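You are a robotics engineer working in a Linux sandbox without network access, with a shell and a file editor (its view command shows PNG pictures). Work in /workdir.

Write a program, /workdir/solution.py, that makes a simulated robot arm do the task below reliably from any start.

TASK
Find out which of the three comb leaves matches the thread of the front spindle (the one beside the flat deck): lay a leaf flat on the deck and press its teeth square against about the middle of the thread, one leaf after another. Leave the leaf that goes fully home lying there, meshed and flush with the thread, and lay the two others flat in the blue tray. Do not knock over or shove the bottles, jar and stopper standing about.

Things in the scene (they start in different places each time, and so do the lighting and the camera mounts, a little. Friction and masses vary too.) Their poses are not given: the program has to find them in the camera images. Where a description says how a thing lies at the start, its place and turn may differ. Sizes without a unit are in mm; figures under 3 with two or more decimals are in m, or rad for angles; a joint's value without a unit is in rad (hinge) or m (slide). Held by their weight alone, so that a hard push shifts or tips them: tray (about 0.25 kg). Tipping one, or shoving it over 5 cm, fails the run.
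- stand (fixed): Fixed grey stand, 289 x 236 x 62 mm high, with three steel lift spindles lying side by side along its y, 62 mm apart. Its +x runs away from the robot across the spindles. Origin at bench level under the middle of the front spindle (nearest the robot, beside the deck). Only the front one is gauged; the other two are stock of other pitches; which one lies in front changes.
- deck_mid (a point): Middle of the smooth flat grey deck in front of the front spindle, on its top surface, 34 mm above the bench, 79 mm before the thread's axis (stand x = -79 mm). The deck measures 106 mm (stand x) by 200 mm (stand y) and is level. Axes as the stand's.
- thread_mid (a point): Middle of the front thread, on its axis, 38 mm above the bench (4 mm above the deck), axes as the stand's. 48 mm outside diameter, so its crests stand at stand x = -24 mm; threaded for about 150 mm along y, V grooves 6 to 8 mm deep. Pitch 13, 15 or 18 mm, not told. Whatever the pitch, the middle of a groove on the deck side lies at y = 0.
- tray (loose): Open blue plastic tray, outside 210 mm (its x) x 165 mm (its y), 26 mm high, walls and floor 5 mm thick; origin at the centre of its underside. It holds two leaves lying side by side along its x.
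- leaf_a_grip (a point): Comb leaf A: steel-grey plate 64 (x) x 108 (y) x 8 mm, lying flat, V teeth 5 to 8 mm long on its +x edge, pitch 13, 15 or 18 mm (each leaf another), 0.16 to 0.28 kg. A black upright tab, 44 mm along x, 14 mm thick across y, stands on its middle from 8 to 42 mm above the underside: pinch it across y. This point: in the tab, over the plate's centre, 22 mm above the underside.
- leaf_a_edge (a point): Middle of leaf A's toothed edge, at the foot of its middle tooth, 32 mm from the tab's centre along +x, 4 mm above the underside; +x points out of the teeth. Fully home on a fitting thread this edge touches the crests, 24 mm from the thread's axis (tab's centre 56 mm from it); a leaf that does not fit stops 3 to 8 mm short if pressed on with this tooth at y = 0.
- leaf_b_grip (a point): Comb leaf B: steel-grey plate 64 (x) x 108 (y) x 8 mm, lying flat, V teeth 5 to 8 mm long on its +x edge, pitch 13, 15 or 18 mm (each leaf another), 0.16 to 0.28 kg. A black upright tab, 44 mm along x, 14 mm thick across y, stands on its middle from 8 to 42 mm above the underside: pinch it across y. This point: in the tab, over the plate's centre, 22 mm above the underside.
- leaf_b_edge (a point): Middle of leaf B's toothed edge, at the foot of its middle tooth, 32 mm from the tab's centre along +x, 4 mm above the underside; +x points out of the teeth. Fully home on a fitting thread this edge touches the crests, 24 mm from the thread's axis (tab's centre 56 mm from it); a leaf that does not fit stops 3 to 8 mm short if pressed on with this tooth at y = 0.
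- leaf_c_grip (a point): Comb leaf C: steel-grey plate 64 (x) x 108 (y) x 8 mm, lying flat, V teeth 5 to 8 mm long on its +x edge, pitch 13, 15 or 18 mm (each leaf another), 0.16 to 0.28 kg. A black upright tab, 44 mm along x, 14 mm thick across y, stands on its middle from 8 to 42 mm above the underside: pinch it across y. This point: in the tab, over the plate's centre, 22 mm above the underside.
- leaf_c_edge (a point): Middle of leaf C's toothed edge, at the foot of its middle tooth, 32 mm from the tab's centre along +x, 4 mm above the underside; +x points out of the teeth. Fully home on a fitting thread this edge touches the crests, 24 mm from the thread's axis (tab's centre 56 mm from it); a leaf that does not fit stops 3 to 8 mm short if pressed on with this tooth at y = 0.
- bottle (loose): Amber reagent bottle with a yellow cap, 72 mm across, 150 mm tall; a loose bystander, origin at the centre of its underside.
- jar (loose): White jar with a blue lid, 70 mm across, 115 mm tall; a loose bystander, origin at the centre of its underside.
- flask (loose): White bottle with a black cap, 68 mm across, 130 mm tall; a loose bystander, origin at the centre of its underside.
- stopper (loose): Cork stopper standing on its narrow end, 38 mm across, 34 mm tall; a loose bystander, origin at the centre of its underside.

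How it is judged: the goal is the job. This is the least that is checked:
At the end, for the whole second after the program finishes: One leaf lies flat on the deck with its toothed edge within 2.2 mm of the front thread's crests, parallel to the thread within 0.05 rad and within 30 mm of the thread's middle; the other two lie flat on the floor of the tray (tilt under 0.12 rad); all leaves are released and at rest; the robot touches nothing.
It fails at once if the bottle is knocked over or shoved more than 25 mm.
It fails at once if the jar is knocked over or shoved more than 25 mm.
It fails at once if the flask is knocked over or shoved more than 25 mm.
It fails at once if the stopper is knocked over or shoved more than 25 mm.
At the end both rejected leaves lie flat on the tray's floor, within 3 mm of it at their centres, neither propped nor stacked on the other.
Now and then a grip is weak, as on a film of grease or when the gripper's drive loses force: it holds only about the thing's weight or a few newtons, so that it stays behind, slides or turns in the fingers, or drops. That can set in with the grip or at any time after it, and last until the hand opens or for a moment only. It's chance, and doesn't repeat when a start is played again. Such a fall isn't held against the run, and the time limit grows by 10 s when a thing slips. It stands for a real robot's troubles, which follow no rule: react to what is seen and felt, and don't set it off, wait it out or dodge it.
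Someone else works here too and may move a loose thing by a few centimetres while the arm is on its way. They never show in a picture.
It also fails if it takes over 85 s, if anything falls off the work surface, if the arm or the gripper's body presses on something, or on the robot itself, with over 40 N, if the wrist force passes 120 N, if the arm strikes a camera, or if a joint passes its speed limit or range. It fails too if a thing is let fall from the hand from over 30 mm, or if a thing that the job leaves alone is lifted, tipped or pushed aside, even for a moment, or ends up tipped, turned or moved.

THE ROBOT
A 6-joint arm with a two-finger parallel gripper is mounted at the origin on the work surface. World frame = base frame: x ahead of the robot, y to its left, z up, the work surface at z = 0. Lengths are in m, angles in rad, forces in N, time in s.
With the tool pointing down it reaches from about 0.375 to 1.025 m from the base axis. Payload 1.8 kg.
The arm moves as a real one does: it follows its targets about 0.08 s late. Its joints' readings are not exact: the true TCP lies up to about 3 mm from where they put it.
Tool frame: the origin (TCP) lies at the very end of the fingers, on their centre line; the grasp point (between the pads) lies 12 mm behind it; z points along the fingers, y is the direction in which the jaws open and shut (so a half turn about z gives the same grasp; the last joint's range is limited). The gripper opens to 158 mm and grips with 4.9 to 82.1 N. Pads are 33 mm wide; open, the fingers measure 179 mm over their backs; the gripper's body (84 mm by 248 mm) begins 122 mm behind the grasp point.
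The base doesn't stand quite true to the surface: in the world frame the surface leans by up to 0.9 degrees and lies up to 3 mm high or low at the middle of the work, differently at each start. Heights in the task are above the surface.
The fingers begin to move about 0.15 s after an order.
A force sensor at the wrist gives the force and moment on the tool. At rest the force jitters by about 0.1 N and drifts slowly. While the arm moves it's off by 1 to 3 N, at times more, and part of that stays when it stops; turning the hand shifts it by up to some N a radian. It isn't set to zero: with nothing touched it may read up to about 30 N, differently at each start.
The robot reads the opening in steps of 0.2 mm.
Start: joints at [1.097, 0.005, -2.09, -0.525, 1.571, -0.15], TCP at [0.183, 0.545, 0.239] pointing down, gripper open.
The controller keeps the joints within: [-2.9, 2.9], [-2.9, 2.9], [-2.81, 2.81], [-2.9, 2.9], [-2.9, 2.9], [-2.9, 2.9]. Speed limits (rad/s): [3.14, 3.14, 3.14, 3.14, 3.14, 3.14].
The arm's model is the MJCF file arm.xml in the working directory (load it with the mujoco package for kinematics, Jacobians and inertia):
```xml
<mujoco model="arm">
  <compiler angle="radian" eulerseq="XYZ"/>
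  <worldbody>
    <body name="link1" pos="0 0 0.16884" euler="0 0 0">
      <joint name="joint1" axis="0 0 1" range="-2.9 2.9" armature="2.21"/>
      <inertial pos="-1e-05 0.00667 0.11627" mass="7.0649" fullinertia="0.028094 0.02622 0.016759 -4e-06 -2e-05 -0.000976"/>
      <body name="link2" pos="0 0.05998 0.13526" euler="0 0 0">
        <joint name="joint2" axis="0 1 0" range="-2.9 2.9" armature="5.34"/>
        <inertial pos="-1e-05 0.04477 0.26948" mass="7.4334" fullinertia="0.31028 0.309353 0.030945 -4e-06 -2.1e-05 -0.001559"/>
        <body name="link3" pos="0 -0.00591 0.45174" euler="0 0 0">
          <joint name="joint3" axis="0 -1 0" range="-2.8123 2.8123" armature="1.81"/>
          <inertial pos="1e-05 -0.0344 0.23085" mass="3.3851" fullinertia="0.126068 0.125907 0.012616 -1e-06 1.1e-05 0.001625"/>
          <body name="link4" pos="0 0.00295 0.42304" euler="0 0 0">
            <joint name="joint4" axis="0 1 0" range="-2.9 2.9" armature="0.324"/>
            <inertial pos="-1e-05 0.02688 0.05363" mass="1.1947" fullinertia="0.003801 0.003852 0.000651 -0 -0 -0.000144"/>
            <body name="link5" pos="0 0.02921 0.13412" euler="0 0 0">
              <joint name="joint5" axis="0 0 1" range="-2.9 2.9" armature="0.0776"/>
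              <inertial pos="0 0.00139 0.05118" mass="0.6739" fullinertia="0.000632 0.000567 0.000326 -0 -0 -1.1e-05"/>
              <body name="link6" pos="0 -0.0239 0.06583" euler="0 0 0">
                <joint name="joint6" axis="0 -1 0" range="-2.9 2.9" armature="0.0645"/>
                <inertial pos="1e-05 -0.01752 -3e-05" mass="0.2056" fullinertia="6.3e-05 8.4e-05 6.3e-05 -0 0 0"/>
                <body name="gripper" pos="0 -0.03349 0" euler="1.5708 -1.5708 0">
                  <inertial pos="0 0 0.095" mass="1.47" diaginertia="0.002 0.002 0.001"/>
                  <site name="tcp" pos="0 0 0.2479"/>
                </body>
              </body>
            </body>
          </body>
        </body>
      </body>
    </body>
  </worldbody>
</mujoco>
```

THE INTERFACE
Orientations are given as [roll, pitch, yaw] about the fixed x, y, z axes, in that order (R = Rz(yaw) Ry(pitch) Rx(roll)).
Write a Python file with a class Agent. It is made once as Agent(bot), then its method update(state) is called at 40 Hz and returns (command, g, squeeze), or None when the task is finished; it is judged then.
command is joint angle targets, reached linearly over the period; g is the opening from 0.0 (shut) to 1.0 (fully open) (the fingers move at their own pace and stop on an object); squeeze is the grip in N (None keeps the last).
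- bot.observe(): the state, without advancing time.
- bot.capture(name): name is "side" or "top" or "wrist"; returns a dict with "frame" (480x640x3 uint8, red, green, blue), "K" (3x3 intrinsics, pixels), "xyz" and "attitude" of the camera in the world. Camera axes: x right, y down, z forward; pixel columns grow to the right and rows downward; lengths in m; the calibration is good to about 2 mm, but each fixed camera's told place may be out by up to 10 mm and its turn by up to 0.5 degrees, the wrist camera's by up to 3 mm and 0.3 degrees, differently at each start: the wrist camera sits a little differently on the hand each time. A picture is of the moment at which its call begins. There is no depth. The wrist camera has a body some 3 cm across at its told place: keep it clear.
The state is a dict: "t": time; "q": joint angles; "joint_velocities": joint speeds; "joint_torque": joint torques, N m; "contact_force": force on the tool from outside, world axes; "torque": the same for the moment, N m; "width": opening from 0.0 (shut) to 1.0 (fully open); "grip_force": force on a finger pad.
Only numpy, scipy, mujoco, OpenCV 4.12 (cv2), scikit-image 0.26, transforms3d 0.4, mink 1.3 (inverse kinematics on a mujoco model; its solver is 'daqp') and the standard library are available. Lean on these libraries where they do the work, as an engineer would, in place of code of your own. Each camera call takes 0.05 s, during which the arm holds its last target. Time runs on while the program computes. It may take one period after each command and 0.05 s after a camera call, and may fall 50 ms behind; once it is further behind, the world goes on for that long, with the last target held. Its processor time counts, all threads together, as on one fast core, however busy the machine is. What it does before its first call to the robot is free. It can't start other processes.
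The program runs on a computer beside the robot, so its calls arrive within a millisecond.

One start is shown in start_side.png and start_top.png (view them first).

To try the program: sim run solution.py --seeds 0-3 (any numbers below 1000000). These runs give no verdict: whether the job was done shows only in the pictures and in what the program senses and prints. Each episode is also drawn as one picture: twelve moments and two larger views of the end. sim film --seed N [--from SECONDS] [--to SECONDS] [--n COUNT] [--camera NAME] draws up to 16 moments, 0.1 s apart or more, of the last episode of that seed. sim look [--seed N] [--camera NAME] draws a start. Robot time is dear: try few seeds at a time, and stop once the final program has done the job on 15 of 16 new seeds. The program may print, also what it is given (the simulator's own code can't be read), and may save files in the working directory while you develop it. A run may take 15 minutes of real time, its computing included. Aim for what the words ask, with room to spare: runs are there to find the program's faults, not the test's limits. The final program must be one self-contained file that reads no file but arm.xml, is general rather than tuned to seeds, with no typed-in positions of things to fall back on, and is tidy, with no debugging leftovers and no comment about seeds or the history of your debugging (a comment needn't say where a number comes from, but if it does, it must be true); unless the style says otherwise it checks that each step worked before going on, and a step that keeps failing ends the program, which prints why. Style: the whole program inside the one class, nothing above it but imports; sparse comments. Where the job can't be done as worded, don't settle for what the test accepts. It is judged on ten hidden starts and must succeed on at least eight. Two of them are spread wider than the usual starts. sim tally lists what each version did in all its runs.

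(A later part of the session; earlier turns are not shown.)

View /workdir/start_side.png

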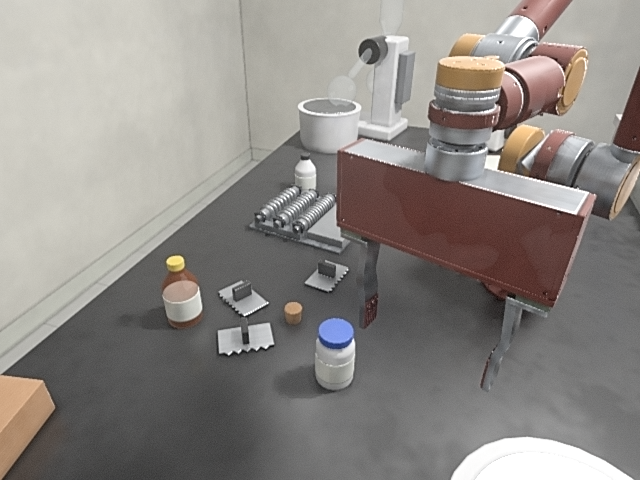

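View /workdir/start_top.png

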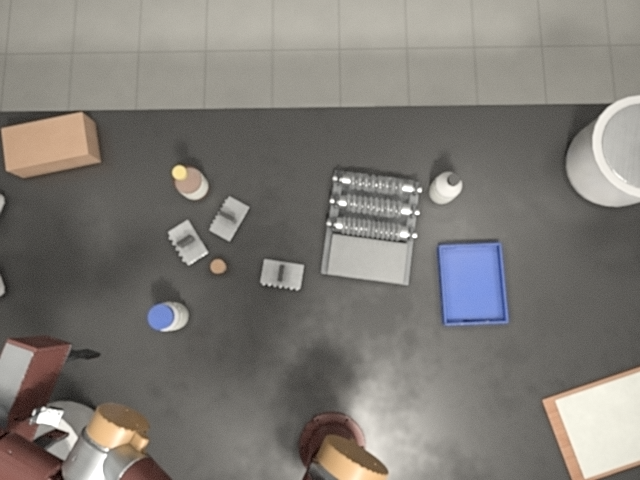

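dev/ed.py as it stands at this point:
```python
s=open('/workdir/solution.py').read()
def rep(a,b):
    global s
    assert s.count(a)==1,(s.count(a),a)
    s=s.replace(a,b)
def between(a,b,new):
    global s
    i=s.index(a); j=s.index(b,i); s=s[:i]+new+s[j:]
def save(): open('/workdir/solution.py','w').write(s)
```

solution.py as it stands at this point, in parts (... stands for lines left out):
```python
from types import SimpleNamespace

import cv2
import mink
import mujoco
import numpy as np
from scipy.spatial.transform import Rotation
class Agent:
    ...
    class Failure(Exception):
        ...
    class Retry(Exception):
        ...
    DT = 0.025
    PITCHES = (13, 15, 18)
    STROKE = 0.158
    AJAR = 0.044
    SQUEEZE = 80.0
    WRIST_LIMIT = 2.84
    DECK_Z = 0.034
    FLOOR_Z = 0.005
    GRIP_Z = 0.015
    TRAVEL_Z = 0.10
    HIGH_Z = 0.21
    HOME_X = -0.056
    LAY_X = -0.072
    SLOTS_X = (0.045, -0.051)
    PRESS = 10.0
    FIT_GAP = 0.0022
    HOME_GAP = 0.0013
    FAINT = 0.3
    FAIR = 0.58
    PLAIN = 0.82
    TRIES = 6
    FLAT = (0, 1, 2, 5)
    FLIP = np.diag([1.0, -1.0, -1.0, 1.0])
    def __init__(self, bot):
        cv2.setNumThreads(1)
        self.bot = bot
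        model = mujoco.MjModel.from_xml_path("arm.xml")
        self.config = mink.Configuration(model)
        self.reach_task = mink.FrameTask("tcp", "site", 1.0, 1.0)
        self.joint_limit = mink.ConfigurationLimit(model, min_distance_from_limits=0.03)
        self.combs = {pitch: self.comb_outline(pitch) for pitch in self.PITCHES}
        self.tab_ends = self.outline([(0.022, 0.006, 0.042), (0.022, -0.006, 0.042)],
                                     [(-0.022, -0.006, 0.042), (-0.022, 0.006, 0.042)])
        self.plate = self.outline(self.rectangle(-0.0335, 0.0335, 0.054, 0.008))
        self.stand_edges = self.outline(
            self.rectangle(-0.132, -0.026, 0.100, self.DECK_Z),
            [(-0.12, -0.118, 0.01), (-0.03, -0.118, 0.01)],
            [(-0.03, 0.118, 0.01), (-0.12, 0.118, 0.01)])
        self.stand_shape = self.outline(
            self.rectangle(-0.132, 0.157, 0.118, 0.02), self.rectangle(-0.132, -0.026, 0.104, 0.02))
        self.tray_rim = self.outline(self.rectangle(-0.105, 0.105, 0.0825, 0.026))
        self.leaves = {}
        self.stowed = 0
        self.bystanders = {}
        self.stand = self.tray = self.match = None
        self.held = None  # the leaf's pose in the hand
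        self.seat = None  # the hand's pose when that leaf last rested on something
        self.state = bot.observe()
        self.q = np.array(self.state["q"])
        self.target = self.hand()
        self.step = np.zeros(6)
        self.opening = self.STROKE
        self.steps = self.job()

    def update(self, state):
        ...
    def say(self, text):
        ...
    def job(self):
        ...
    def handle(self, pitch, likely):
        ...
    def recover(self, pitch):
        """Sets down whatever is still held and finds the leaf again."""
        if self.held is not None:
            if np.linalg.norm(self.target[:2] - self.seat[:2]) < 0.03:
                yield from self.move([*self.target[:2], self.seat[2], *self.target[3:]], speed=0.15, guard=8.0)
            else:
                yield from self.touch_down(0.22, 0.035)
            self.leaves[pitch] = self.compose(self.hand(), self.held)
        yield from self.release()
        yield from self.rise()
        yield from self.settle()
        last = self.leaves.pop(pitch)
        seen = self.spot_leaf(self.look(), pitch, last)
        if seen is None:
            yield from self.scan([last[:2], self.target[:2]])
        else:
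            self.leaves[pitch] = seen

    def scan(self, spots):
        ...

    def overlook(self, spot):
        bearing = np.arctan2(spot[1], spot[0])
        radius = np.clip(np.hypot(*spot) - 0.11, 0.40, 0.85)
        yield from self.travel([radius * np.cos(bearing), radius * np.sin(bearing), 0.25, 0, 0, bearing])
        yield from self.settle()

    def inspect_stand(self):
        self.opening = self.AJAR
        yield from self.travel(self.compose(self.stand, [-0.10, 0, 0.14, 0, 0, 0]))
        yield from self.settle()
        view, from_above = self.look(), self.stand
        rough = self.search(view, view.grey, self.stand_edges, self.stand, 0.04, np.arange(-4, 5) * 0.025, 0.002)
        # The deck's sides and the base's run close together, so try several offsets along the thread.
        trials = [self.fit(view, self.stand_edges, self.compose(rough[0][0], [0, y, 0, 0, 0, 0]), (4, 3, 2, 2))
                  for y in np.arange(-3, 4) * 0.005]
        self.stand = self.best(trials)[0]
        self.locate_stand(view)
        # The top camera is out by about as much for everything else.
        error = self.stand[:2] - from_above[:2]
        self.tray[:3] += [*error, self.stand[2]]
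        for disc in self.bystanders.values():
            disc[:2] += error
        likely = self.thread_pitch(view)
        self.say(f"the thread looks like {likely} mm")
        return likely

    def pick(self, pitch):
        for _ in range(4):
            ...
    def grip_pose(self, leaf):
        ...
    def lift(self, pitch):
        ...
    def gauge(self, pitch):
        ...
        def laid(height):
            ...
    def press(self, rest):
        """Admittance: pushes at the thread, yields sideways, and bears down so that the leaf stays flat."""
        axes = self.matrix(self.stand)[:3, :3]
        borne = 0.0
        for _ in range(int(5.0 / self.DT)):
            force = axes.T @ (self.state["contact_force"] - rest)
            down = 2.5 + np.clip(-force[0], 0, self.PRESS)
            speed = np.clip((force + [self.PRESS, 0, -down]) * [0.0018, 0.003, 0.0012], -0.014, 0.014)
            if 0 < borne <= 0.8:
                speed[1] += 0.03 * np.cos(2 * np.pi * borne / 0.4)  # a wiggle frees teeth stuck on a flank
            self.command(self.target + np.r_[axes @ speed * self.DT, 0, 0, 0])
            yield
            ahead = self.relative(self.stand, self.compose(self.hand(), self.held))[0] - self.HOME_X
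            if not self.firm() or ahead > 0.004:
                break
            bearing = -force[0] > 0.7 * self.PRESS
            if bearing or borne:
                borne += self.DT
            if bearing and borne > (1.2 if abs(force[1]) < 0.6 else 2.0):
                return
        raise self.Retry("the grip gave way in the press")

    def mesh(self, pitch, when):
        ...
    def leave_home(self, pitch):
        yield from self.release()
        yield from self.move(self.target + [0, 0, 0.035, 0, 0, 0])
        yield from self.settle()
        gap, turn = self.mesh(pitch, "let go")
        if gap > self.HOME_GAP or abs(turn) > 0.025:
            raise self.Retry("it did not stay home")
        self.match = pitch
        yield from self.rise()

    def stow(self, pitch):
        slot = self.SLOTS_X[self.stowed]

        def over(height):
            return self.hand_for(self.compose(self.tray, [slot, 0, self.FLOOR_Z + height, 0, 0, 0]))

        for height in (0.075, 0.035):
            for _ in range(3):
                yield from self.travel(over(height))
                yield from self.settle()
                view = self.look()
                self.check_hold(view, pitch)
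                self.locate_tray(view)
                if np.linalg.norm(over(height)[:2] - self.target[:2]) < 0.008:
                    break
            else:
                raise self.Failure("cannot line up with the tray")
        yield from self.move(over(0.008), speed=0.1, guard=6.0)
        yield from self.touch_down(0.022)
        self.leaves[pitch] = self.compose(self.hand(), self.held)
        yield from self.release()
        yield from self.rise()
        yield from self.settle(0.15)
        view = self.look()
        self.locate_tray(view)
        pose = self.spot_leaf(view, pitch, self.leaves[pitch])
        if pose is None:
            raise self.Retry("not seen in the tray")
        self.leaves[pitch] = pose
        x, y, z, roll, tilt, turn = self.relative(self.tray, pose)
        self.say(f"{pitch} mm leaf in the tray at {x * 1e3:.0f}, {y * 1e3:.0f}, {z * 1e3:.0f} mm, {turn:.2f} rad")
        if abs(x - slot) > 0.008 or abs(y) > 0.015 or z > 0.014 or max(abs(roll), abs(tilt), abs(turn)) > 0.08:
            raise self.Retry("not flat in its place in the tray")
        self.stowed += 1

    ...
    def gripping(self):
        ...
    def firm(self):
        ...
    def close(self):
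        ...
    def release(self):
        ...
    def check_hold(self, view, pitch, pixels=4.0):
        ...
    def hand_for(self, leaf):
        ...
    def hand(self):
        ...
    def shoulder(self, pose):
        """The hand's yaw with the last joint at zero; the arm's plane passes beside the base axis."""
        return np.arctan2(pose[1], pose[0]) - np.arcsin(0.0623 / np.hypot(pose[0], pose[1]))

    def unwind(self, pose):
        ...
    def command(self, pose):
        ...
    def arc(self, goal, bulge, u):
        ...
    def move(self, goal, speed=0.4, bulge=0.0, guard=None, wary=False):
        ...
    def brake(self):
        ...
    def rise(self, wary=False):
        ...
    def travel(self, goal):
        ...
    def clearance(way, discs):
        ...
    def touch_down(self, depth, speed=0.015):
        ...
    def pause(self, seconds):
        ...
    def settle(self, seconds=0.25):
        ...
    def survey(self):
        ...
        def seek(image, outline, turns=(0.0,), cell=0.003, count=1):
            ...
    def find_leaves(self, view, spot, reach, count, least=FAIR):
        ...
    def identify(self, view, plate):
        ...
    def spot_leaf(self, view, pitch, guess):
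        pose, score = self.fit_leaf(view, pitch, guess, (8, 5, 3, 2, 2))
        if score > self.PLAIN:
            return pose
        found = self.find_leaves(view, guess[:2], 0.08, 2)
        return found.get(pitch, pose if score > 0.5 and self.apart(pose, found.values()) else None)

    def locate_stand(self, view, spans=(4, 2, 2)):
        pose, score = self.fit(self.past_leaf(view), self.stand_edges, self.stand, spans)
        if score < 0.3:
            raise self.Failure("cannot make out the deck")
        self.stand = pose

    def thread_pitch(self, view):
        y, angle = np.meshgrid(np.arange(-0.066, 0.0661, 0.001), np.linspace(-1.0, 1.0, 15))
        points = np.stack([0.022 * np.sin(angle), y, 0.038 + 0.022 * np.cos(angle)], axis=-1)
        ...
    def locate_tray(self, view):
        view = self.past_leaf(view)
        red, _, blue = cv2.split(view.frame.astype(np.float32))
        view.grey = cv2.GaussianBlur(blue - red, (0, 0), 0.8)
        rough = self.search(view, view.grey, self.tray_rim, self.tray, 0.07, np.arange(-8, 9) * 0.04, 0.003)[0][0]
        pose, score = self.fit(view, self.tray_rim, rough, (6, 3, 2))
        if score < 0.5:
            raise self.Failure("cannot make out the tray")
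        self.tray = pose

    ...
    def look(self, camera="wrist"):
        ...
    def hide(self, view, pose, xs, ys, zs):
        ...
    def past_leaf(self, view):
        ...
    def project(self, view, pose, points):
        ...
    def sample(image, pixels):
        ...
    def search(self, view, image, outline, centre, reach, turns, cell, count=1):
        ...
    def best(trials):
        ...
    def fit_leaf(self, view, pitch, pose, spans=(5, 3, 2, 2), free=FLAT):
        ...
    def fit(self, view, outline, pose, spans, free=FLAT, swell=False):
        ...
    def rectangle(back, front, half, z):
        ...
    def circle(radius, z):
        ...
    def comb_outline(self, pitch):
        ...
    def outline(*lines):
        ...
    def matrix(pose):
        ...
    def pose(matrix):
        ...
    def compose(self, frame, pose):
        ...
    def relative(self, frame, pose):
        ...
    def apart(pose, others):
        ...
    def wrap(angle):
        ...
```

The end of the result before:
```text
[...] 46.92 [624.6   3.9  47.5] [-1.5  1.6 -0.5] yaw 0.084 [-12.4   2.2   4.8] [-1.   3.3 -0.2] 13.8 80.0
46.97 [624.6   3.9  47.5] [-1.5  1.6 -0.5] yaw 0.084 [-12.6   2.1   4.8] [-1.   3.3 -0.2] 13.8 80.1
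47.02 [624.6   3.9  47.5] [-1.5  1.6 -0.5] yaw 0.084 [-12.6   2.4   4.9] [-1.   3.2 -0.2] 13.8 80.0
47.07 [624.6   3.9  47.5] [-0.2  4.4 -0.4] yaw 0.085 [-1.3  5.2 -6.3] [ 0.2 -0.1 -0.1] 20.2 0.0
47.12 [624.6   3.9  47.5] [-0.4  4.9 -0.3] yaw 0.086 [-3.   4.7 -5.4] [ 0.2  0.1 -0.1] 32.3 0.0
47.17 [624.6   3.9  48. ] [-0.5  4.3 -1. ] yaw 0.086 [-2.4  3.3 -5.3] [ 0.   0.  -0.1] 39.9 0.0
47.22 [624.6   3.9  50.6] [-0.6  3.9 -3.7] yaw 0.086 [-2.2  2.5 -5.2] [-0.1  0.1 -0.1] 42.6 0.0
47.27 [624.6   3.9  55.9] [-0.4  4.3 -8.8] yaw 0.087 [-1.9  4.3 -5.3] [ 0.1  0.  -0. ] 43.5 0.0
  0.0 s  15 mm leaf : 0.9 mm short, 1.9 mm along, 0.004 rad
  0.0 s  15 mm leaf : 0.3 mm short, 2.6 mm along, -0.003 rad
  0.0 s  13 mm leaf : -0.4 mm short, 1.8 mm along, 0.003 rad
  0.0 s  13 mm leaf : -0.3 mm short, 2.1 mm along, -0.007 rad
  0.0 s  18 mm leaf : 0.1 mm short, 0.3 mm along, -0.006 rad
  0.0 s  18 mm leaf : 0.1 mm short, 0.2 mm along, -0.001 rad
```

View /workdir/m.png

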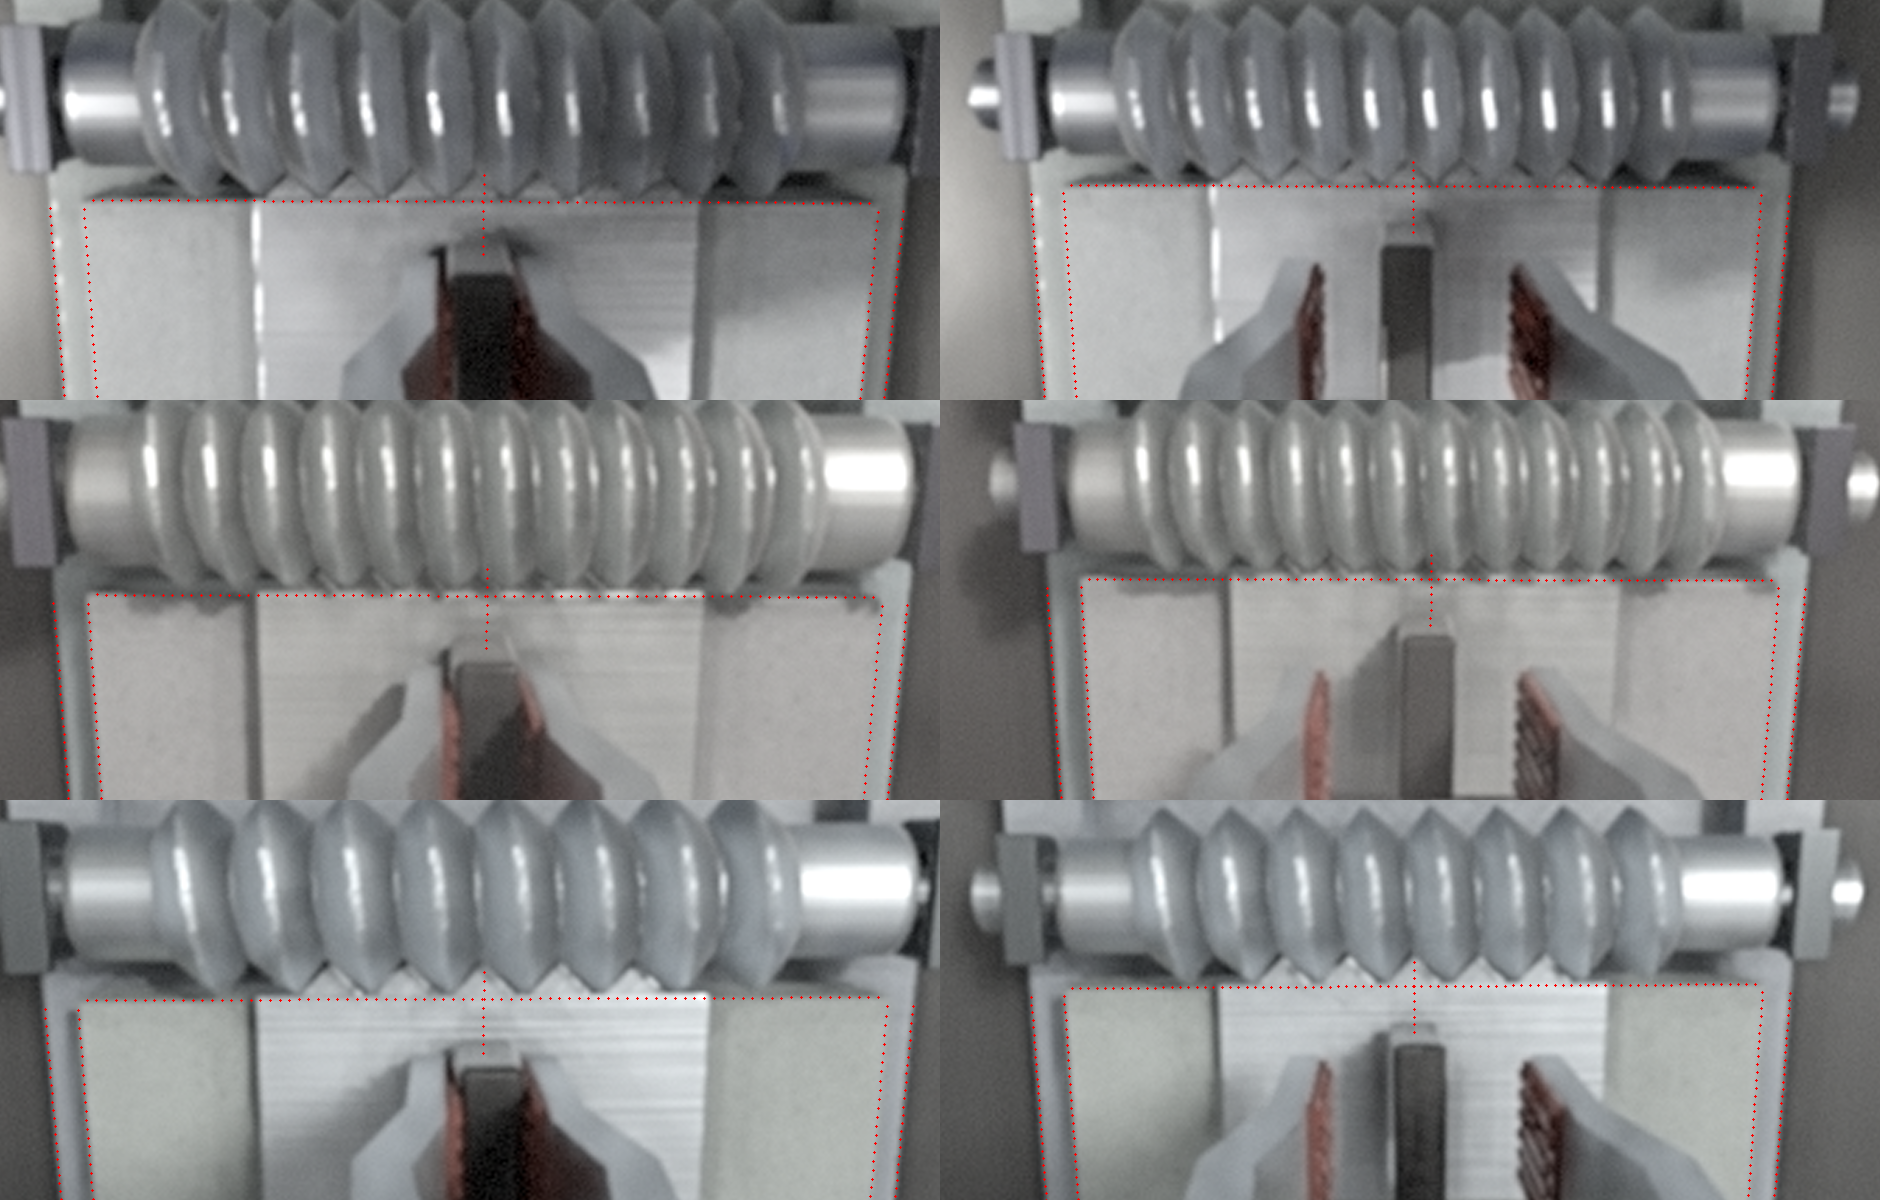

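```bash
cd /workdir; python - <<'E'
import sys; sys.path.insert(0,'dev')
from ed import *
rep("from types import","from contextlib import suppress\nfrom types import")
between('''        if self.held is not None:
            if np.linalg.norm(self.target[:2] - self.seat''','''        yield from self.release()
        yield from self.rise()
        yield from self.settle()
        last''','''        if self.held is not None:
            if self.gripping() and np.linalg.norm(self.target[:2] - self.seat[:2]) < 0.03:
                with suppress(self.Retry):
                    yield from self.move([*self.target[:2], self.seat[2], *self.target[3:]], speed=0.12, guard=8.0)
            elif self.gripping():
                yield from self.touch_down(0.22, 0.035)
            self.leaves[pitch] = self.compose(self.hand(), self.held)
''')
rep("speed[1] += 0.03 *","speed[1] += 0.023 *")
between('    def inspect_stand(','        # The top camera is out','''    def inspect_stand(self):
        """Fixes the stand's pose from close by; returns the pitch the thread seems to have."""
        self.opening = self.AJAR
        from_above = self.stand
        for back, height in ((-0.10, 0.14), (-0.07, 0.11), (-0.13, 0.20)):
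            yield from self.travel(self.compose(from_above, [back, 0, height, 0, 0, 0]))
            yield from self.settle()
            view = self.look()
            rough = self.search(view, view.grey, self.stand_edges, from_above, 0.04, np.arange(-4, 5) * 0.025, 0.002)
            # The deck's sides and the base's run close together, so try several offsets along the thread.
            starts = [self.compose(rough[0][0], [0, y, 0, 0, 0, 0]) for y in np.arange(-3, 4) * 0.005]
            self.stand, score = self.best(self.fit(view, self.stand_edges, start, (4, 3, 2, 2)) for start in starts)
            if score > 0.75:
                break
        else:
            raise self.Failure("cannot make out the deck")
''')
rep('''    def locate_stand(self, view, spans=(4, 2, 2)):
        pose, score = self.fit(self.past_leaf(view), self.stand_edges, self.stand, spans)
        if score < 0.3:
            raise self.Failure(''','''    def locate_stand(self, view):
        pose, score = self.fit(self.past_leaf(view), self.stand_edges, self.stand, (4, 2, 2))
        if score < self.FAINT:
            raise self.Retry(''')
rep('''        if score < 0.5:
            raise self.Failure("cannot make out the tray")''','''        if score < self.FAIR:
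            raise self.Retry("cannot make out the tray")''')
rep('raise self.Failure("cannot line up with the tray")','raise self.Retry("cannot line up with the tray")')
rep('''        if abs(x - slot) > 0.008 or abs(y) > 0.015 or z > 0.014 or max(abs(roll), abs(tilt), abs(turn)) > 0.08:
''','''        if abs(x - slot) > slack or abs(y) > 0.018 or z > 0.014 or max(abs(roll), abs(tilt), abs(turn)) > 0.08:
''')
rep("slot = self.SLOTS_X[self.stowed]","slot, slack = self.SLOTS[self.stowed]")
rep("    SLOTS_X = (0.045, -0.051)\n","    SLOTS = ((0.047, 0.008), (-0.049, 0.016))  # place along the tray's x, and its tolerance\n")
rep("np.arcsin(0.0623 / np.hypot","np.arcsin(self.offset / np.hypot")
rep('''        self.config = mink''','''        self.offset = model.body_pos[:model.body("gripper").id, 1].sum()
        self.config = mink''')
rep("min_distance_from_limits=0.03","min_distance_from_limits=0.025")
save()
E
cat solution.py; awk 'length>120' solution.py
```

```text
from contextlib import suppress
from types import SimpleNamespace

import cv2
import mink
import mujoco
import numpy as np
from scipy.spatial.transform import Rotation


class Agent:
    """Gauges the front thread with each comb leaf, leaves the match home and trays the others.

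    A pose is [x, y, z, roll, pitch, yaw]. The hand frame is the tool frame turned z-up; a leaf
    is always held with its teeth along the hand's +x, in sight of the wrist camera.
    """

    class Failure(Exception):
        """The job cannot go on."""

    class Retry(Exception):
        """The present leaf has to be found and picked up afresh."""

    DT = 0.025
    PITCHES = (13, 15, 18)
    STROKE = 0.158
    AJAR = 0.044
    SQUEEZE = 80.0
    WRIST_LIMIT = 2.84
    DECK_Z = 0.034
    FLOOR_Z = 0.005
    GRIP_Z = 0.015
    TRAVEL_Z = 0.10
    HIGH_Z = 0.21
    HOME_X = -0.056
    LAY_X = -0.072
    SLOTS = ((0.047, 0.008), (-0.049, 0.016))  # place along the tray's x, and its tolerance
    PRESS = 10.0
    FIT_GAP = 0.0022
    HOME_GAP = 0.0013
    FAINT = 0.3
    FAIR = 0.58
    PLAIN = 0.82
    TRIES = 6
    FLAT = (0, 1, 2, 5)
    FLIP = np.diag([1.0, -1.0, -1.0, 1.0])

    def __init__(self, bot):
        cv2.setNumThreads(1)
        self.bot = bot
        model = mujoco.MjModel.from_xml_path("arm.xml")
        self.offset = model.body_pos[:model.body("gripper").id, 1].sum()
        self.config = mink.Configuration(model)
        self.reach_task = mink.FrameTask("tcp", "site", 1.0, 1.0)
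        self.joint_limit = mink.ConfigurationLimit(model, min_distance_from_limits=0.025)
        self.combs = {pitch: self.comb_outline(pitch) for pitch in self.PITCHES}
        self.tab_ends = self.outline([(0.022, 0.006, 0.042), (0.022, -0.006, 0.042)],
                                     [(-0.022, -0.006, 0.042), (-0.022, 0.006, 0.042)])
        self.plate = self.outline(self.rectangle(-0.0335, 0.0335, 0.054, 0.008))
        self.stand_edges = self.outline(
            self.rectangle(-0.132, -0.026, 0.100, self.DECK_Z),
            [(-0.12, -0.118, 0.01), (-0.03, -0.118, 0.01)],
            [(-0.03, 0.118, 0.01), (-0.12, 0.118, 0.01)])
        self.stand_shape = self.outline(
            self.rectangle(-0.132, 0.157, 0.118, 0.02), self.rectangle(-0.132, -0.026, 0.104, 0.02))
        self.tray_rim = self.outline(self.rectangle(-0.105, 0.105, 0.0825, 0.026))
        self.leaves = {}
        self.stowed = 0
        self.bystanders = {}
        self.stand = self.tray = self.match = None
        self.held = None  # the leaf's pose in the hand
        self.seat = None  # the hand's pose when that leaf last rested on something
        self.state = bot.observe()
        self.q = np.array(self.state["q"])
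        self.target = self.hand()
        self.step = np.zeros(6)
        self.opening = self.STROKE
        self.steps = self.job()

    def update(self, state):
        self.state = state
        try:
            next(self.steps)
        except StopIteration:
            return None
        except self.Failure as why:
            self.say(f"giving up: {why}")
            return None
        return self.q, self.opening / self.STROKE, self.SQUEEZE

    def say(self, text):
        print(f"{self.state['t']:5.1f} s  {text}")

    # The job

    def job(self):
        spots = self.survey()
        yield from self.scan(spots)
        likely = yield from self.inspect_stand()
        # The leaf that looks right goes last: once one lies home, the deck is taken.
        order = sorted(self.leaves, key=lambda p: (p == likely, np.linalg.norm(self.leaves[p][:2] - self.stand[:2])))
        for pitch in order:
            yield from self.handle(pitch, pitch == likely)
        if self.match is None:
            raise self.Failure("no leaf went fully home")
        self.say(f"done: the {self.match} mm leaf matches the thread")

    def handle(self, pitch, likely):
        rejected = self.match is not None
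        surprises = 0
        for _ in range(self.TRIES):
            try:
                yield from self.pick(pitch)
                if not rejected:
                    home = yield from self.gauge(pitch)
                    surprises += home != likely
                    if home != likely and (likely or surprises < 2):
                        raise self.Retry("the press disagrees with the look of the thread")
                    if home:
                        yield from self.leave_home(pitch)
                        return
                    rejected = True
                    yield from self.move(self.compose(self.target, [-0.012, 0, 0.003, 0, 0, 0]))
                    yield from self.lift(pitch)
                yield from self.stow(pitch)
                return
            except self.Retry as why:
                self.say(f"{pitch} mm leaf: {why}")
                yield from self.recover(pitch)
        raise self.Failure(f"the {pitch} mm leaf kept going wrong")

    def recover(self, pitch):
        """Sets down whatever is still held and finds the leaf again."""
        if self.held is not None:
            if self.gripping() and np.linalg.norm(self.target[:2] - self.seat[:2]) < 0.03:
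                with suppress(self.Retry):
                    yield from self.move([*self.target[:2], self.seat[2], *self.target[3:]], speed=0.12, guard=8.0)
            elif self.gripping():
                yield from self.touch_down(0.22, 0.035)
            self.leaves[pitch] = self.compose(self.hand(), self.held)
        yield from self.release()
        yield from self.rise()
        yield from self.settle()
        last = self.leaves.pop(pitch)
        seen = self.spot_leaf(self.look(), pitch, last)
        if seen is None:
            yield from self.scan([last[:2], self.target[:2]])
        else:
            self.leaves[pitch] = seen

    def scan(self, spots):
        """Looks down on the given spots, then along the reachable bench, until no leaf is missing."""
        sweep = [0.6 * np.array([np.cos(a), np.sin(a)]) for a in np.linspace(0.9, -0.9, 5)]
        for number, spot in enumerate([*spots, *sweep]):
            yield from self.overlook(spot)
            found = self.find_leaves(self.look(), spot, 0.3, 4, self.FAIR if number else self.PLAIN)
            for pitch, pose in found.items():
                self.leaves.setdefault(pitch, pose)
            if len(self.leaves) == len(self.PITCHES):
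                return
        raise self.Failure("a leaf is nowhere to be seen")

    def overlook(self, spot):
        bearing = np.arctan2(spot[1], spot[0])
        radius = np.clip(np.hypot(*spot) - 0.11, 0.40, 0.85)
        yield from self.travel([radius * np.cos(bearing), radius * np.sin(bearing), 0.25, 0, 0, bearing])
        yield from self.settle()

    def inspect_stand(self):
        """Fixes the stand's pose from close by; returns the pitch the thread seems to have."""
        self.opening = self.AJAR
        from_above = self.stand
        for back, height in ((-0.10, 0.14), (-0.07, 0.11), (-0.13, 0.20)):
            yield from self.travel(self.compose(from_above, [back, 0, height, 0, 0, 0]))
            yield from self.settle()
            view = self.look()
            rough = self.search(view, view.grey, self.stand_edges, from_above, 0.04, np.arange(-4, 5) * 0.025, 0.002)
            # The deck's sides and the base's run close together, so try several offsets along the thread.
            starts = [self.compose(rough[0][0], [0, y, 0, 0, 0, 0]) for y in np.arange(-3, 4) * 0.005]
            self.stand, score = self.best(self.fit(view, self.stand_edges, start, (4, 3, 2, 2)) for start in starts)
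            if score > 0.75:
                break
        else:
            raise self.Failure("cannot make out the deck")
        # The top camera is out by about as much for everything else.
        error = self.stand[:2] - from_above[:2]
        self.tray[:3] += [*error, self.stand[2]]
        for disc in self.bystanders.values():
            disc[:2] += error
        likely = self.thread_pitch(view)
        self.say(f"the thread looks like {likely} mm")
        return likely

    def pick(self, pitch):
        for _ in range(4):
            grip = self.grip_pose(self.leaves[pitch])
            yield from self.travel([*grip[:2], max(self.TRAVEL_Z, grip[2] + 0.05), 0, 0, grip[5]])
            yield from self.settle()
            before = self.leaves[pitch]
            seen = self.spot_leaf(self.look(), pitch, before)
            if seen is None:
                raise self.Retry("not where it was last seen")
            self.leaves[pitch] = seen
            grip = self.grip_pose(seen)
            if np.linalg.norm(grip[:2] - self.target[:2]) < 0.012 and abs(grip[5] - self.target[5]) < 0.15:
                break
        else:
            raise self.Retry("cannot line up with it")
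        yield from self.move(self.compose(grip, [0, 0, 0.035, 0, 0, 0]), guard=10.0)
        yield from self.move(grip, speed=0.12, guard=10.0)
        yield from self.settle(0.15)
        pose, score = self.fit_leaf(self.look(), pitch, seen)
        if score < self.FAINT or np.linalg.norm(pose[:2] - seen[:2]) > 0.005:
            raise self.Retry("it moved under the hand")
        self.seat = self.target
        yield from self.close()
        self.held = self.relative(self.hand(), pose) * [1, 0, 1, 0, 0, 0]
        self.held = self.check_hold(self.look(), pitch, pixels=10.0)
        yield from self.lift(pitch)

    def grip_pose(self, leaf):
        grip = self.compose(leaf, [0, 0, self.GRIP_Z, 0, 0, 0])
        cap = self.relative(grip, [*self.bystanders.get("bottle", grip)[:2], 0, 0, 0, 0])
        if abs(cap[0]) < 0.08 and abs(cap[1]) < 0.165 and grip[2] < 0.035:
            # A higher pinch keeps the gripper's body above the bottle's cap.
            grip[2] += 0.011
        # Where the wrist cannot turn far enough, the closing jaws square the leaf up.
        ahead = self.shoulder(grip)
        turn, now = self.wrap(grip[5] - ahead), self.target[5] - self.shoulder(self.target)
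        if abs(turn) > np.pi - 0.06 and abs(now) > 2.5:
            turn = np.copysign(turn, now)
        grip[5] = ahead + np.clip(turn, -self.WRIST_LIMIT, self.WRIST_LIMIT)
        return grip

    def lift(self, pitch):
        yield from self.rise(wary=True)
        yield from self.settle(0.1)
        self.check_hold(self.look(), pitch)

    def gauge(self, pitch):
        """Lays the held leaf on the deck, presses it on the thread and tells whether it went home."""
        def laid(height):
            return self.hand_for(self.compose(self.stand, [self.LAY_X, 0, self.DECK_Z + height, 0, 0, 0]))

        yield from self.travel(laid(0.05))
        for height in (0.008, 0.006):
            yield from self.settle()
            view = self.look()
            self.check_hold(view, pitch)
            self.locate_stand(view)
            yield from self.move(laid(height), speed=0.14, guard=8.0)
        rest = yield from self.touch_down(0.02)
        if rest is None:
            raise self.Retry("no deck felt under it")
        yield from self.press(rest)
        felt = self.HOME_X - self.relative(self.stand, self.compose(self.hand(), self.held))[0]
        gap, turn = self.mesh(pitch, "pressed")
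        if abs(gap - felt) > 0.003 or abs(turn) > 0.04:
            raise self.Retry("it shifted in the fingers")
        return gap < self.FIT_GAP

    def press(self, rest):
        """Admittance: pushes at the thread, yields sideways, and bears down so that the leaf stays flat."""
        axes = self.matrix(self.stand)[:3, :3]
        borne = 0.0
        for _ in range(int(5.0 / self.DT)):
            force = axes.T @ (self.state["contact_force"] - rest)
            down = 2.5 + np.clip(-force[0], 0, self.PRESS)
            speed = np.clip((force + [self.PRESS, 0, -down]) * [0.0018, 0.003, 0.0012], -0.014, 0.014)
            if 0 < borne <= 0.8:
                speed[1] += 0.023 * np.cos(2 * np.pi * borne / 0.4)  # a wiggle frees teeth stuck on a flank
            self.command(self.target + np.r_[axes @ speed * self.DT, 0, 0, 0])
            yield
            ahead = self.relative(self.stand, self.compose(self.hand(), self.held))[0] - self.HOME_X
            if not self.firm() or ahead > 0.004:
                break
            bearing = -force[0] > 0.7 * self.PRESS
            if bearing or borne:
                borne += self.DT
            if bearing and borne > (1.2 if abs(force[1]) < 0.6 else 2.0):
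                return
        raise self.Retry("the grip gave way in the press")

    def mesh(self, pitch, when):
        """Gap to the crests and turn of the leaf on the deck, both from one picture."""
        view = self.look()
        self.locate_stand(view)
        guess = self.leaves[pitch] if self.held is None else self.compose(self.hand(), self.held)
        _, y, _, _, _, turn = self.relative(self.stand, guess)
        # The thread's own zigzag can pass for teeth, so the tab's ends give the first estimate.
        starts = [self.compose(self.stand, [self.HOME_X - gap, y, self.DECK_Z, 0, 0, turn])
                  for gap in np.arange(6) * 0.002]
        rough = self.best(self.fit(view, self.tab_ends, start, (3, 2), (0,)) for start in starts)[0]
        pose, score = self.fit_leaf(view, pitch, rough, (3, 2, 2), (0, 1, 5))
        x, y, _, _, _, turn = self.relative(self.stand, pose)
        gap = self.HOME_X - x
        if score < self.FAINT or gap < -0.0012:
            raise self.Retry("cannot make it out on the deck")
        self.leaves[pitch] = pose
        self.say(f"{pitch} mm leaf {when}: {gap * 1e3:.1f} mm short, {y * 1e3:.1f} mm along, {turn:.3f} rad")
        return gap, turn

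    def leave_home(self, pitch):
        yield from self.release()
        yield from self.move(self.target + [0, 0, 0.035, 0, 0, 0])
        yield from self.settle()
        gap, turn = self.mesh(pitch, "let go")
        if gap > self.HOME_GAP or abs(turn) > 0.025:
            raise self.Retry("it did not stay home")
        self.match = pitch
        yield from self.rise()

    def stow(self, pitch):
        slot, slack = self.SLOTS[self.stowed]

        def over(height):
            return self.hand_for(self.compose(self.tray, [slot, 0, self.FLOOR_Z + height, 0, 0, 0]))

        for height in (0.075, 0.035):
            for _ in range(3):
                yield from self.travel(over(height))
                yield from self.settle()
                view = self.look()
                self.check_hold(view, pitch)
                self.locate_tray(view)
                if np.linalg.norm(over(height)[:2] - self.target[:2]) < 0.008:
                    break
            else:
                raise self.Retry("cannot line up with the tray")
        yield from self.move(over(0.008), speed=0.1, guard=6.0)
        yield from self.touch_down(0.022)
        self.leaves[pitch] = self.compose(self.hand(), self.held)
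        yield from self.release()
        yield from self.rise()
        yield from self.settle(0.15)
        view = self.look()
< truncated lines 337-498 >
...     yield
            if not self.gripping():
                break
            if self.state["contact_force"][2] - rest[2] > 3.0:
                self.seat = np.r_[self.target[:2], self.hand()[2], self.target[3:]]
                self.command(self.seat)
                return rest
        return None

    def pause(self, seconds):
        for _ in range(round(seconds / self.DT)):
            yield

    def settle(self, seconds=0.25):
        yield from self.pause(seconds)
        for _ in range(12):
            if np.abs(self.state["joint_velocities"]).max() < 0.03:
                return
            yield

    # Finding things

    def survey(self):
        """Finds everything roughly from above; returns spots from which to look for the leaves."""
        view = self.look("top")
        red, green, blue = cv2.split(view.frame.astype(np.float32))
        self.hide(view, np.zeros(6), (-0.12, 0.12), (-0.12, 0.12), (0, 0.3))

        def seek(image, outline, turns=(0.0,), cell=0.003, count=1):
            return self.search(view, image, outline, np.array([0.56, 0, 0, 0, 0, 0]), (0.44, 0.68), turns, cell, count)

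        self.tray, score = seek(blue - red, self.tray_rim, np.arange(-20, 20) * np.pi / 40, 0.007)[0]
        if score < 0.4:
            raise self.Failure("the tray is not in sight")
        self.hide(view, self.tray, (-0.11, 0.11), (-0.088, 0.088), (0, 0.026))
        self.stand, score = seek(view.grey, self.stand_shape, np.arange(-16, 17) * 0.05, 0.006)[0]
        if score < 0.3:
            raise self.Failure("the stand is not in sight")
        self.hide(view, self.stand, (-0.135, 0.16), (-0.122, 0.122), (0, 0.05))
        leaves = [pose for pose, _ in seek(view.grey, self.plate, np.arange(24) * np.pi / 24, 0.004, 3)]
        # Name, radius, height, and the discs to know it by: (channel, radius, height).
        for name, radius, height, marks in (
                ("bottle", 0.036, 0.15, [(2 * green - red - blue, 0.017, 0.15)]),
                ("jar", 0.035, 0.115, [(blue - red, 0.031, 0.115)]),
                ("stopper", 0.019, 0.034, [(red - blue, 0.019, 0.034)]),
                ("flask", 0.042, 0.13, [(view.grey, 0.034, 0.06), (-view.grey, 0.015, 0.13)])):
            if name == "flask":
                for pose in leaves:
                    self.hide(view, pose, (-0.042, 0.042), (-0.06, 0.06), (0, 0.008))
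            pose, score = self.best(seek(image, self.circle(*disc))[0] for image, *disc in marks)
            if score > 0.4:
                self.bystanders[name] = np.array([*pose[:2], radius])
                self.hide(view, pose, (-radius, radius), (-radius, radius), (0, height))
        return [np.mean(leaves, axis=0)[:2], *(pose[:2] for pose in leaves)]

    def find_leaves(self, view, spot, reach, count, least=FAIR):
        """Poses of the leaves seen around a spot, at bench or deck height, by pitch."""
        hits = []
        for height in (0.0, self.DECK_Z - 0.006):
            centre = np.array([*spot, height, 0, 0, 0])
            for rough, likeness in self.search(view, view.grey, self.plate, centre, reach,
                                               np.arange(30) * np.pi / 30, 0.003, count):
                explained = [pose for pose, score, _ in hits if score > self.PLAIN]
                if likeness > 0.3 and self.apart(rough, explained):
                    hits.append(self.identify(view, self.fit(view, self.plate, rough, (5, 3))[0]))
        found = {}
        for pose, score, pitch in sorted(hits, key=lambda hit: -hit[1]):
            if score > least and self.apart(pose, found.values()):
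                found.setdefault(pitch, pose)
        return found

    def identify(self, view, plate):
        """Pose, score and pitch of the leaf that best explains a plate; it may be leaning on something."""
        ends = [self.compose(plate, [shift, 0, 0, 0, 0, turn]) for shift, turn in ((-0.0015, 0), (0.0015, np.pi))]
        flat = self.best((*self.fit_leaf(view, pitch, end, (3, 2, 2)), pitch) for pitch in self.PITCHES for end in ends)
        if flat[1] > self.PLAIN:
            return flat
        leaning = self.best(
            (*self.fit_leaf(view, pitch, self.compose(end, [0, 0, 0, *lean, 0]), (7, 5, 3, 2, 2), range(6)), pitch)
            for pitch in self.PITCHES for end in ends for lean in ((0.25, 0), (-0.25, 0), (0, 0.25), (0, -0.25)))
        return leaning if leaning[1] > flat[1] + 0.05 and 0.07 < np.hypot(*leaning[0][3:5]) < 0.8 else flat

    def spot_leaf(self, view, pitch, guess):
        pose, score = self.fit_leaf(view, pitch, guess, (8, 5, 3, 2, 2))
        if score > self.PLAIN:
            return pose
        found = self.find_leaves(view, guess[:2], 0.08, 2)
        return found.get(pitch, pose if score > 0.5 and self.apart(pose, found.values()) else None)

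    def locate_stand(self, view):
        pose, score = self.fit(self.past_leaf(view), self.stand_edges, self.stand, (4, 2, 2))
        if score < self.FAINT:
            raise self.Retry("cannot make out the deck")
        self.stand = pose

    def thread_pitch(self, view):
        y, angle = np.meshgrid(np.arange(-0.066, 0.0661, 0.001), np.linspace(-1.0, 1.0, 15))
        points = np.stack([0.022 * np.sin(angle), y, 0.038 + 0.022 * np.cos(angle)], axis=-1)
        rows = self.sample(view.grey, self.project(view, self.stand, points))
        rows -= rows.mean(axis=1, keepdims=True)
        return max(self.PITCHES, key=lambda pitch: np.abs(rows @ np.exp(2e3j * np.pi * y[0] / pitch)).sum())

    def locate_tray(self, view):
        view = self.past_leaf(view)
        red, _, blue = cv2.split(view.frame.astype(np.float32))
        view.grey = cv2.GaussianBlur(blue - red, (0, 0), 0.8)
        rough = self.search(view, view.grey, self.tray_rim, self.tray, 0.07, np.arange(-8, 9) * 0.04, 0.003)[0][0]
        pose, score = self.fit(view, self.tray_rim, rough, (6, 3, 2))
        if score < self.FAIR:
            raise self.Retry("cannot make out the tray")
        self.tray = pose

    # Pictures

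    def look(self, camera="wrist"):
        self.state = self.bot.observe()
        shot = self.bot.capture(camera)
        frame = np.ascontiguousarray(shot["frame"])
        grey = cv2.GaussianBlur(cv2.cvtColor(frame, cv2.COLOR_RGB2GRAY).astype(np.float32), (0, 0), 0.7)
        view = SimpleNamespace(frame=frame, grey=grey, hand=self.hand(), clear=np.zeros(grey.shape, np.float32),
                               P=shot["K"] @ np.linalg.inv(self.matrix([*shot["xyz"], *shot["attitude"]]))[:3])
        view.clear[3:-3, 3:-3] = 1
        if camera == "wrist":
            view.clear[345:] = 0  # the gripper's body
            half = self.state["width"] * self.STROKE / 2
            for side in (-1, 1):
                self.hide(view, view.hand, (-0.018, 0.018), (side * (half - 0.002), side * (half + 0.016)), (0, 0.06))
                self.hide(view, view.hand, (-0.018, 0.018), (side * half, side * (half + 0.022)), (0.04, 0.11))
        return view

    def hide(self, view, pose, xs, ys, zs):
        corners = self.project(view, pose, np.array([(x, y, z) for x in xs for y in ys for z in zs]))
        cv2.fillConvexPoly(view.clear, cv2.convexHull(corners.round().astype(np.int32)), 0)

    def past_leaf(self, view):
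        view = SimpleNamespace(**{**vars(view), "clear": view.clear.copy()})
        for pose in self.leaves.values() if self.held is None else [self.compose(view.hand, self.held)]:
            self.hide(view, pose, (-0.036, 0.044), (-0.058, 0.058), (0, 0.008))
        return view

    def project(self, view, pose, points):
        camera = view.P @ self.matrix(pose)
        image = points @ camera[:, :3].T + camera[:, 3]
        return image[..., :2] / image[..., 2:]

    @staticmethod
    def sample(image, pixels):
        return cv2.remap(image, pixels.astype(np.float32), None, cv2.INTER_LINEAR)

    def search(self, view, image, outline, centre, reach, turns, cell, count=1):
        """Best matches (pose, score) of a bright shape's outline around a pose, on a level plane."""
        points, normals = outline
        margin = int(np.hypot(points[:, 0], points[:, 1]).max() / cell) + 2
        half = (np.broadcast_to(reach, 2) / cell).astype(int)
        corner = centre[:2] - (half + margin) * cell
        plane = view.P @ [[cell, 0, corner[0]], [0, cell, corner[1]], [0, 0, centre[2] + points[0, 2]], [0, 0, 1]]
        flat, clear = (cv2.warpPerspective(layer, plane, tuple(2 * (half + margin) + 1),
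                                           flags=cv2.INTER_LINEAR | cv2.WARP_INVERSE_MAP)
                       for layer in (image, view.clear))
        flat = cv2.GaussianBlur(flat, (0, 0), 0.8)
        slope = np.dstack([cv2.Sobel(flat, -1, 1, 0), cv2.Sobel(flat, -1, 0, 1)]) / 8
        slope *= (cv2.erode(clear, np.ones((3, 3))) / np.sqrt((slope ** 2).sum(axis=2) + 36))[..., None]
        scores = []
        for turn in turns:
            axes = self.matrix([0, 0, 0, 0, 0, centre[5] + turn])[:2, :3]
            cells = (points @ axes.T / cell).round().astype(int) + margin
            template = np.zeros((2 * margin + 1, 2 * margin + 1, 2), np.float32)
            np.add.at(template, (cells[:, 1], cells[:, 0]), -normals @ axes.T / len(points))
            scores.append(cv2.matchTemplate(slope, template, cv2.TM_CCORR))
        scores = np.array(scores)
        peaks, found = scores.max(axis=0), []
        for _ in range(count):
            _, score, _, (i, j) = cv2.minMaxLoc(peaks)
            shift = (np.array([i, j]) - half) * cell
            found.append((centre + [*shift, 0, 0, 0, turns[scores[:, j, i].argmax()]], score))
            cv2.circle(peaks, (i, j), int(0.06 / cell), -1.0, -1)
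        return found

    @staticmethod
    def best(trials):
        return max(trials, key=lambda trial: trial[1])

    def fit_leaf(self, view, pitch, pose, spans=(5, 3, 2, 2), free=FLAT):
        """As fit, with the teeth making half the score: any corner can pass for a plate."""
        points, normals = self.combs[pitch]
        pose, score = self.fit(view, (points, normals), pose, spans, free, swell=True)
        teeth = points[:, 0] > 0.0325
        return pose, (score + self.fit(view, (points[teeth], normals[teeth]), pose, ())[1]) / 2

    def fit(self, view, outline, pose, spans, free=FLAT, swell=False):
        """Pulls an outline onto the picture's edges, searching spans of pixels; returns pose and score."""
        points, normals = outline
        pose, free = np.array(pose, float), list(free)
        for span in (*spans, 0):
            pixels = self.project(view, pose, points)
            out = self.project(view, pose, points + 0.001 * normals) - pixels
            out /= np.linalg.norm(out, axis=1, keepdims=True)
            clear = self.sample(view.clear, pixels[None])[0]
            if clear.mean() < 0.25:
                return pose, 0.0
            if not span:
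                break
            steps = np.arange(-span - 1, span + 1.1, 0.5)
            profile = self.sample(view.grey, pixels[:, None] + steps[:, None] * out[:, None])
            slope = profile[:, :-2] - profile[:, 2:]
            slope = np.maximum(slope, -0.4 * slope)
            peak = (slope[:, 1:-1] * np.exp(-0.5 * (steps[2:-2] / span) ** 2)).argmax(axis=1) + 1
            left, top, right = (slope[np.arange(len(peak)), peak + k] for k in (-1, 0, 1))
            error = steps[peak + 1] + np.clip(0.25 * (right - left) / np.maximum(2 * top - left - right, 1e-3), -0.5, 0.5)
            trust = clear * top ** 2 / (top ** 2 + 25)
            jacobian = np.stack([((self.project(view, pose + 1e-5 * np.eye(6)[k], points) - pixels) * out).sum(axis=1)
                                 for k in free], axis=1) / 1e-5
            # One more unknown: glare swells a leaf's bright plate evenly all round.
            jacobian = np.c_[jacobian, swell & (points[:, 2] < 0.02)]
            change = np.zeros(len(free) + 1)
            for _ in range(4):
                weighted = jacobian.T * trust / (1 + ((error - jacobian @ change) / (0.3 * span)) ** 2)
                change = np.linalg.solve(weighted @ jacobian + np.diag([1e3] * len(free) + [0.3]), weighted @ error)
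            pose[free] += change[:-1]
        steps = 0.7 * np.array([[[1, 0], [-1, 0], [0, 1], [0, -1]]])
        near = self.sample(view.grey, pixels[:, None] + steps)
        slope = near[:, ::2] - near[:, 1::2]
        across = (slope * out).sum(axis=1)
        merit = np.where(across < 0, 1.0, 0.5) * across ** 2 / ((slope ** 2).sum(axis=1) + 25)
        return pose, float(merit @ clear / clear.sum())

    # Geometry

    @staticmethod
    def rectangle(back, front, half, z):
        return [(back, -half, z), (front, -half, z), (front, half, z), (back, half, z), (back, -half, z)]

    @staticmethod
    def circle(radius, z):
        angles = np.linspace(0, 2 * np.pi, 32, endpoint=False)
        normals = np.c_[np.cos(angles), np.sin(angles), 0 * angles]
        return radius * normals + [0, 0, z], normals

    def comb_outline(self, pitch):
        depth = (pitch / 2 - 1.2) / 1e3
        teeth = int((0.054 - depth) * 1e3 // pitch)
        edge = [(0.032 + (k == 0) * depth, tooth * pitch / 1e3 + k * depth, 0.008)
                for tooth in range(-teeth, teeth + 1) for k in (-1, 0, 1)]
        plate = self.rectangle(-0.032, 0.032, 0.054, 0.008)
        dark_tab = self.rectangle(-0.022, 0.022, 0.007, 0.042)[::-1]
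        return self.outline(plate[:2] + edge + plate[2:], dark_tab)

    @staticmethod
    def outline(*lines):
        """Points along polylines that have the bright side on their left, and normals to the dark side."""
        points, normals = [], []
        for line in map(np.array, lines):
            for start, end in zip(line, line[1:]):
                length = np.linalg.norm(end - start)
                count = int(length / 0.0024) if length > 0.004 else 0
                points += [start + (end - start) * (k + 1) / (count + 1) for k in range(count)]
                normals += [np.cross(end - start, [0, 0, 1]) / length] * count
        return np.array(points), np.array(normals)

    @staticmethod
    def matrix(pose):
        matrix = np.eye(4)
        matrix[:3, :3] = Rotation.from_euler("xyz", pose[3:]).as_matrix()
        matrix[:3, 3] = pose[:3]
        return matrix

    @staticmethod
    def pose(matrix):
        return np.r_[matrix[:3, 3], Rotation.from_matrix(matrix[:3, :3]).as_euler("xyz")]

    def compose(self, frame, pose):
        return self.pose(self.matrix(frame) @ self.matrix(pose))

    def relative(self, frame, pose):
        return self.pose(np.linalg.inv(self.matrix(frame)) @ self.matrix(pose))

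    @staticmethod
    def apart(pose, others):
        return all(np.linalg.norm(pose[:2] - other[:2]) > 0.04 for other in others)

    @staticmethod
    def wrap(angle):
        return (angle + np.pi) % (2 * np.pi) - np.pi
            error = steps[peak + 1] + np.clip(0.25 * (right - left) / np.maximum(2 * top - left - right, 1e-3), -0.5, 0.5)
```

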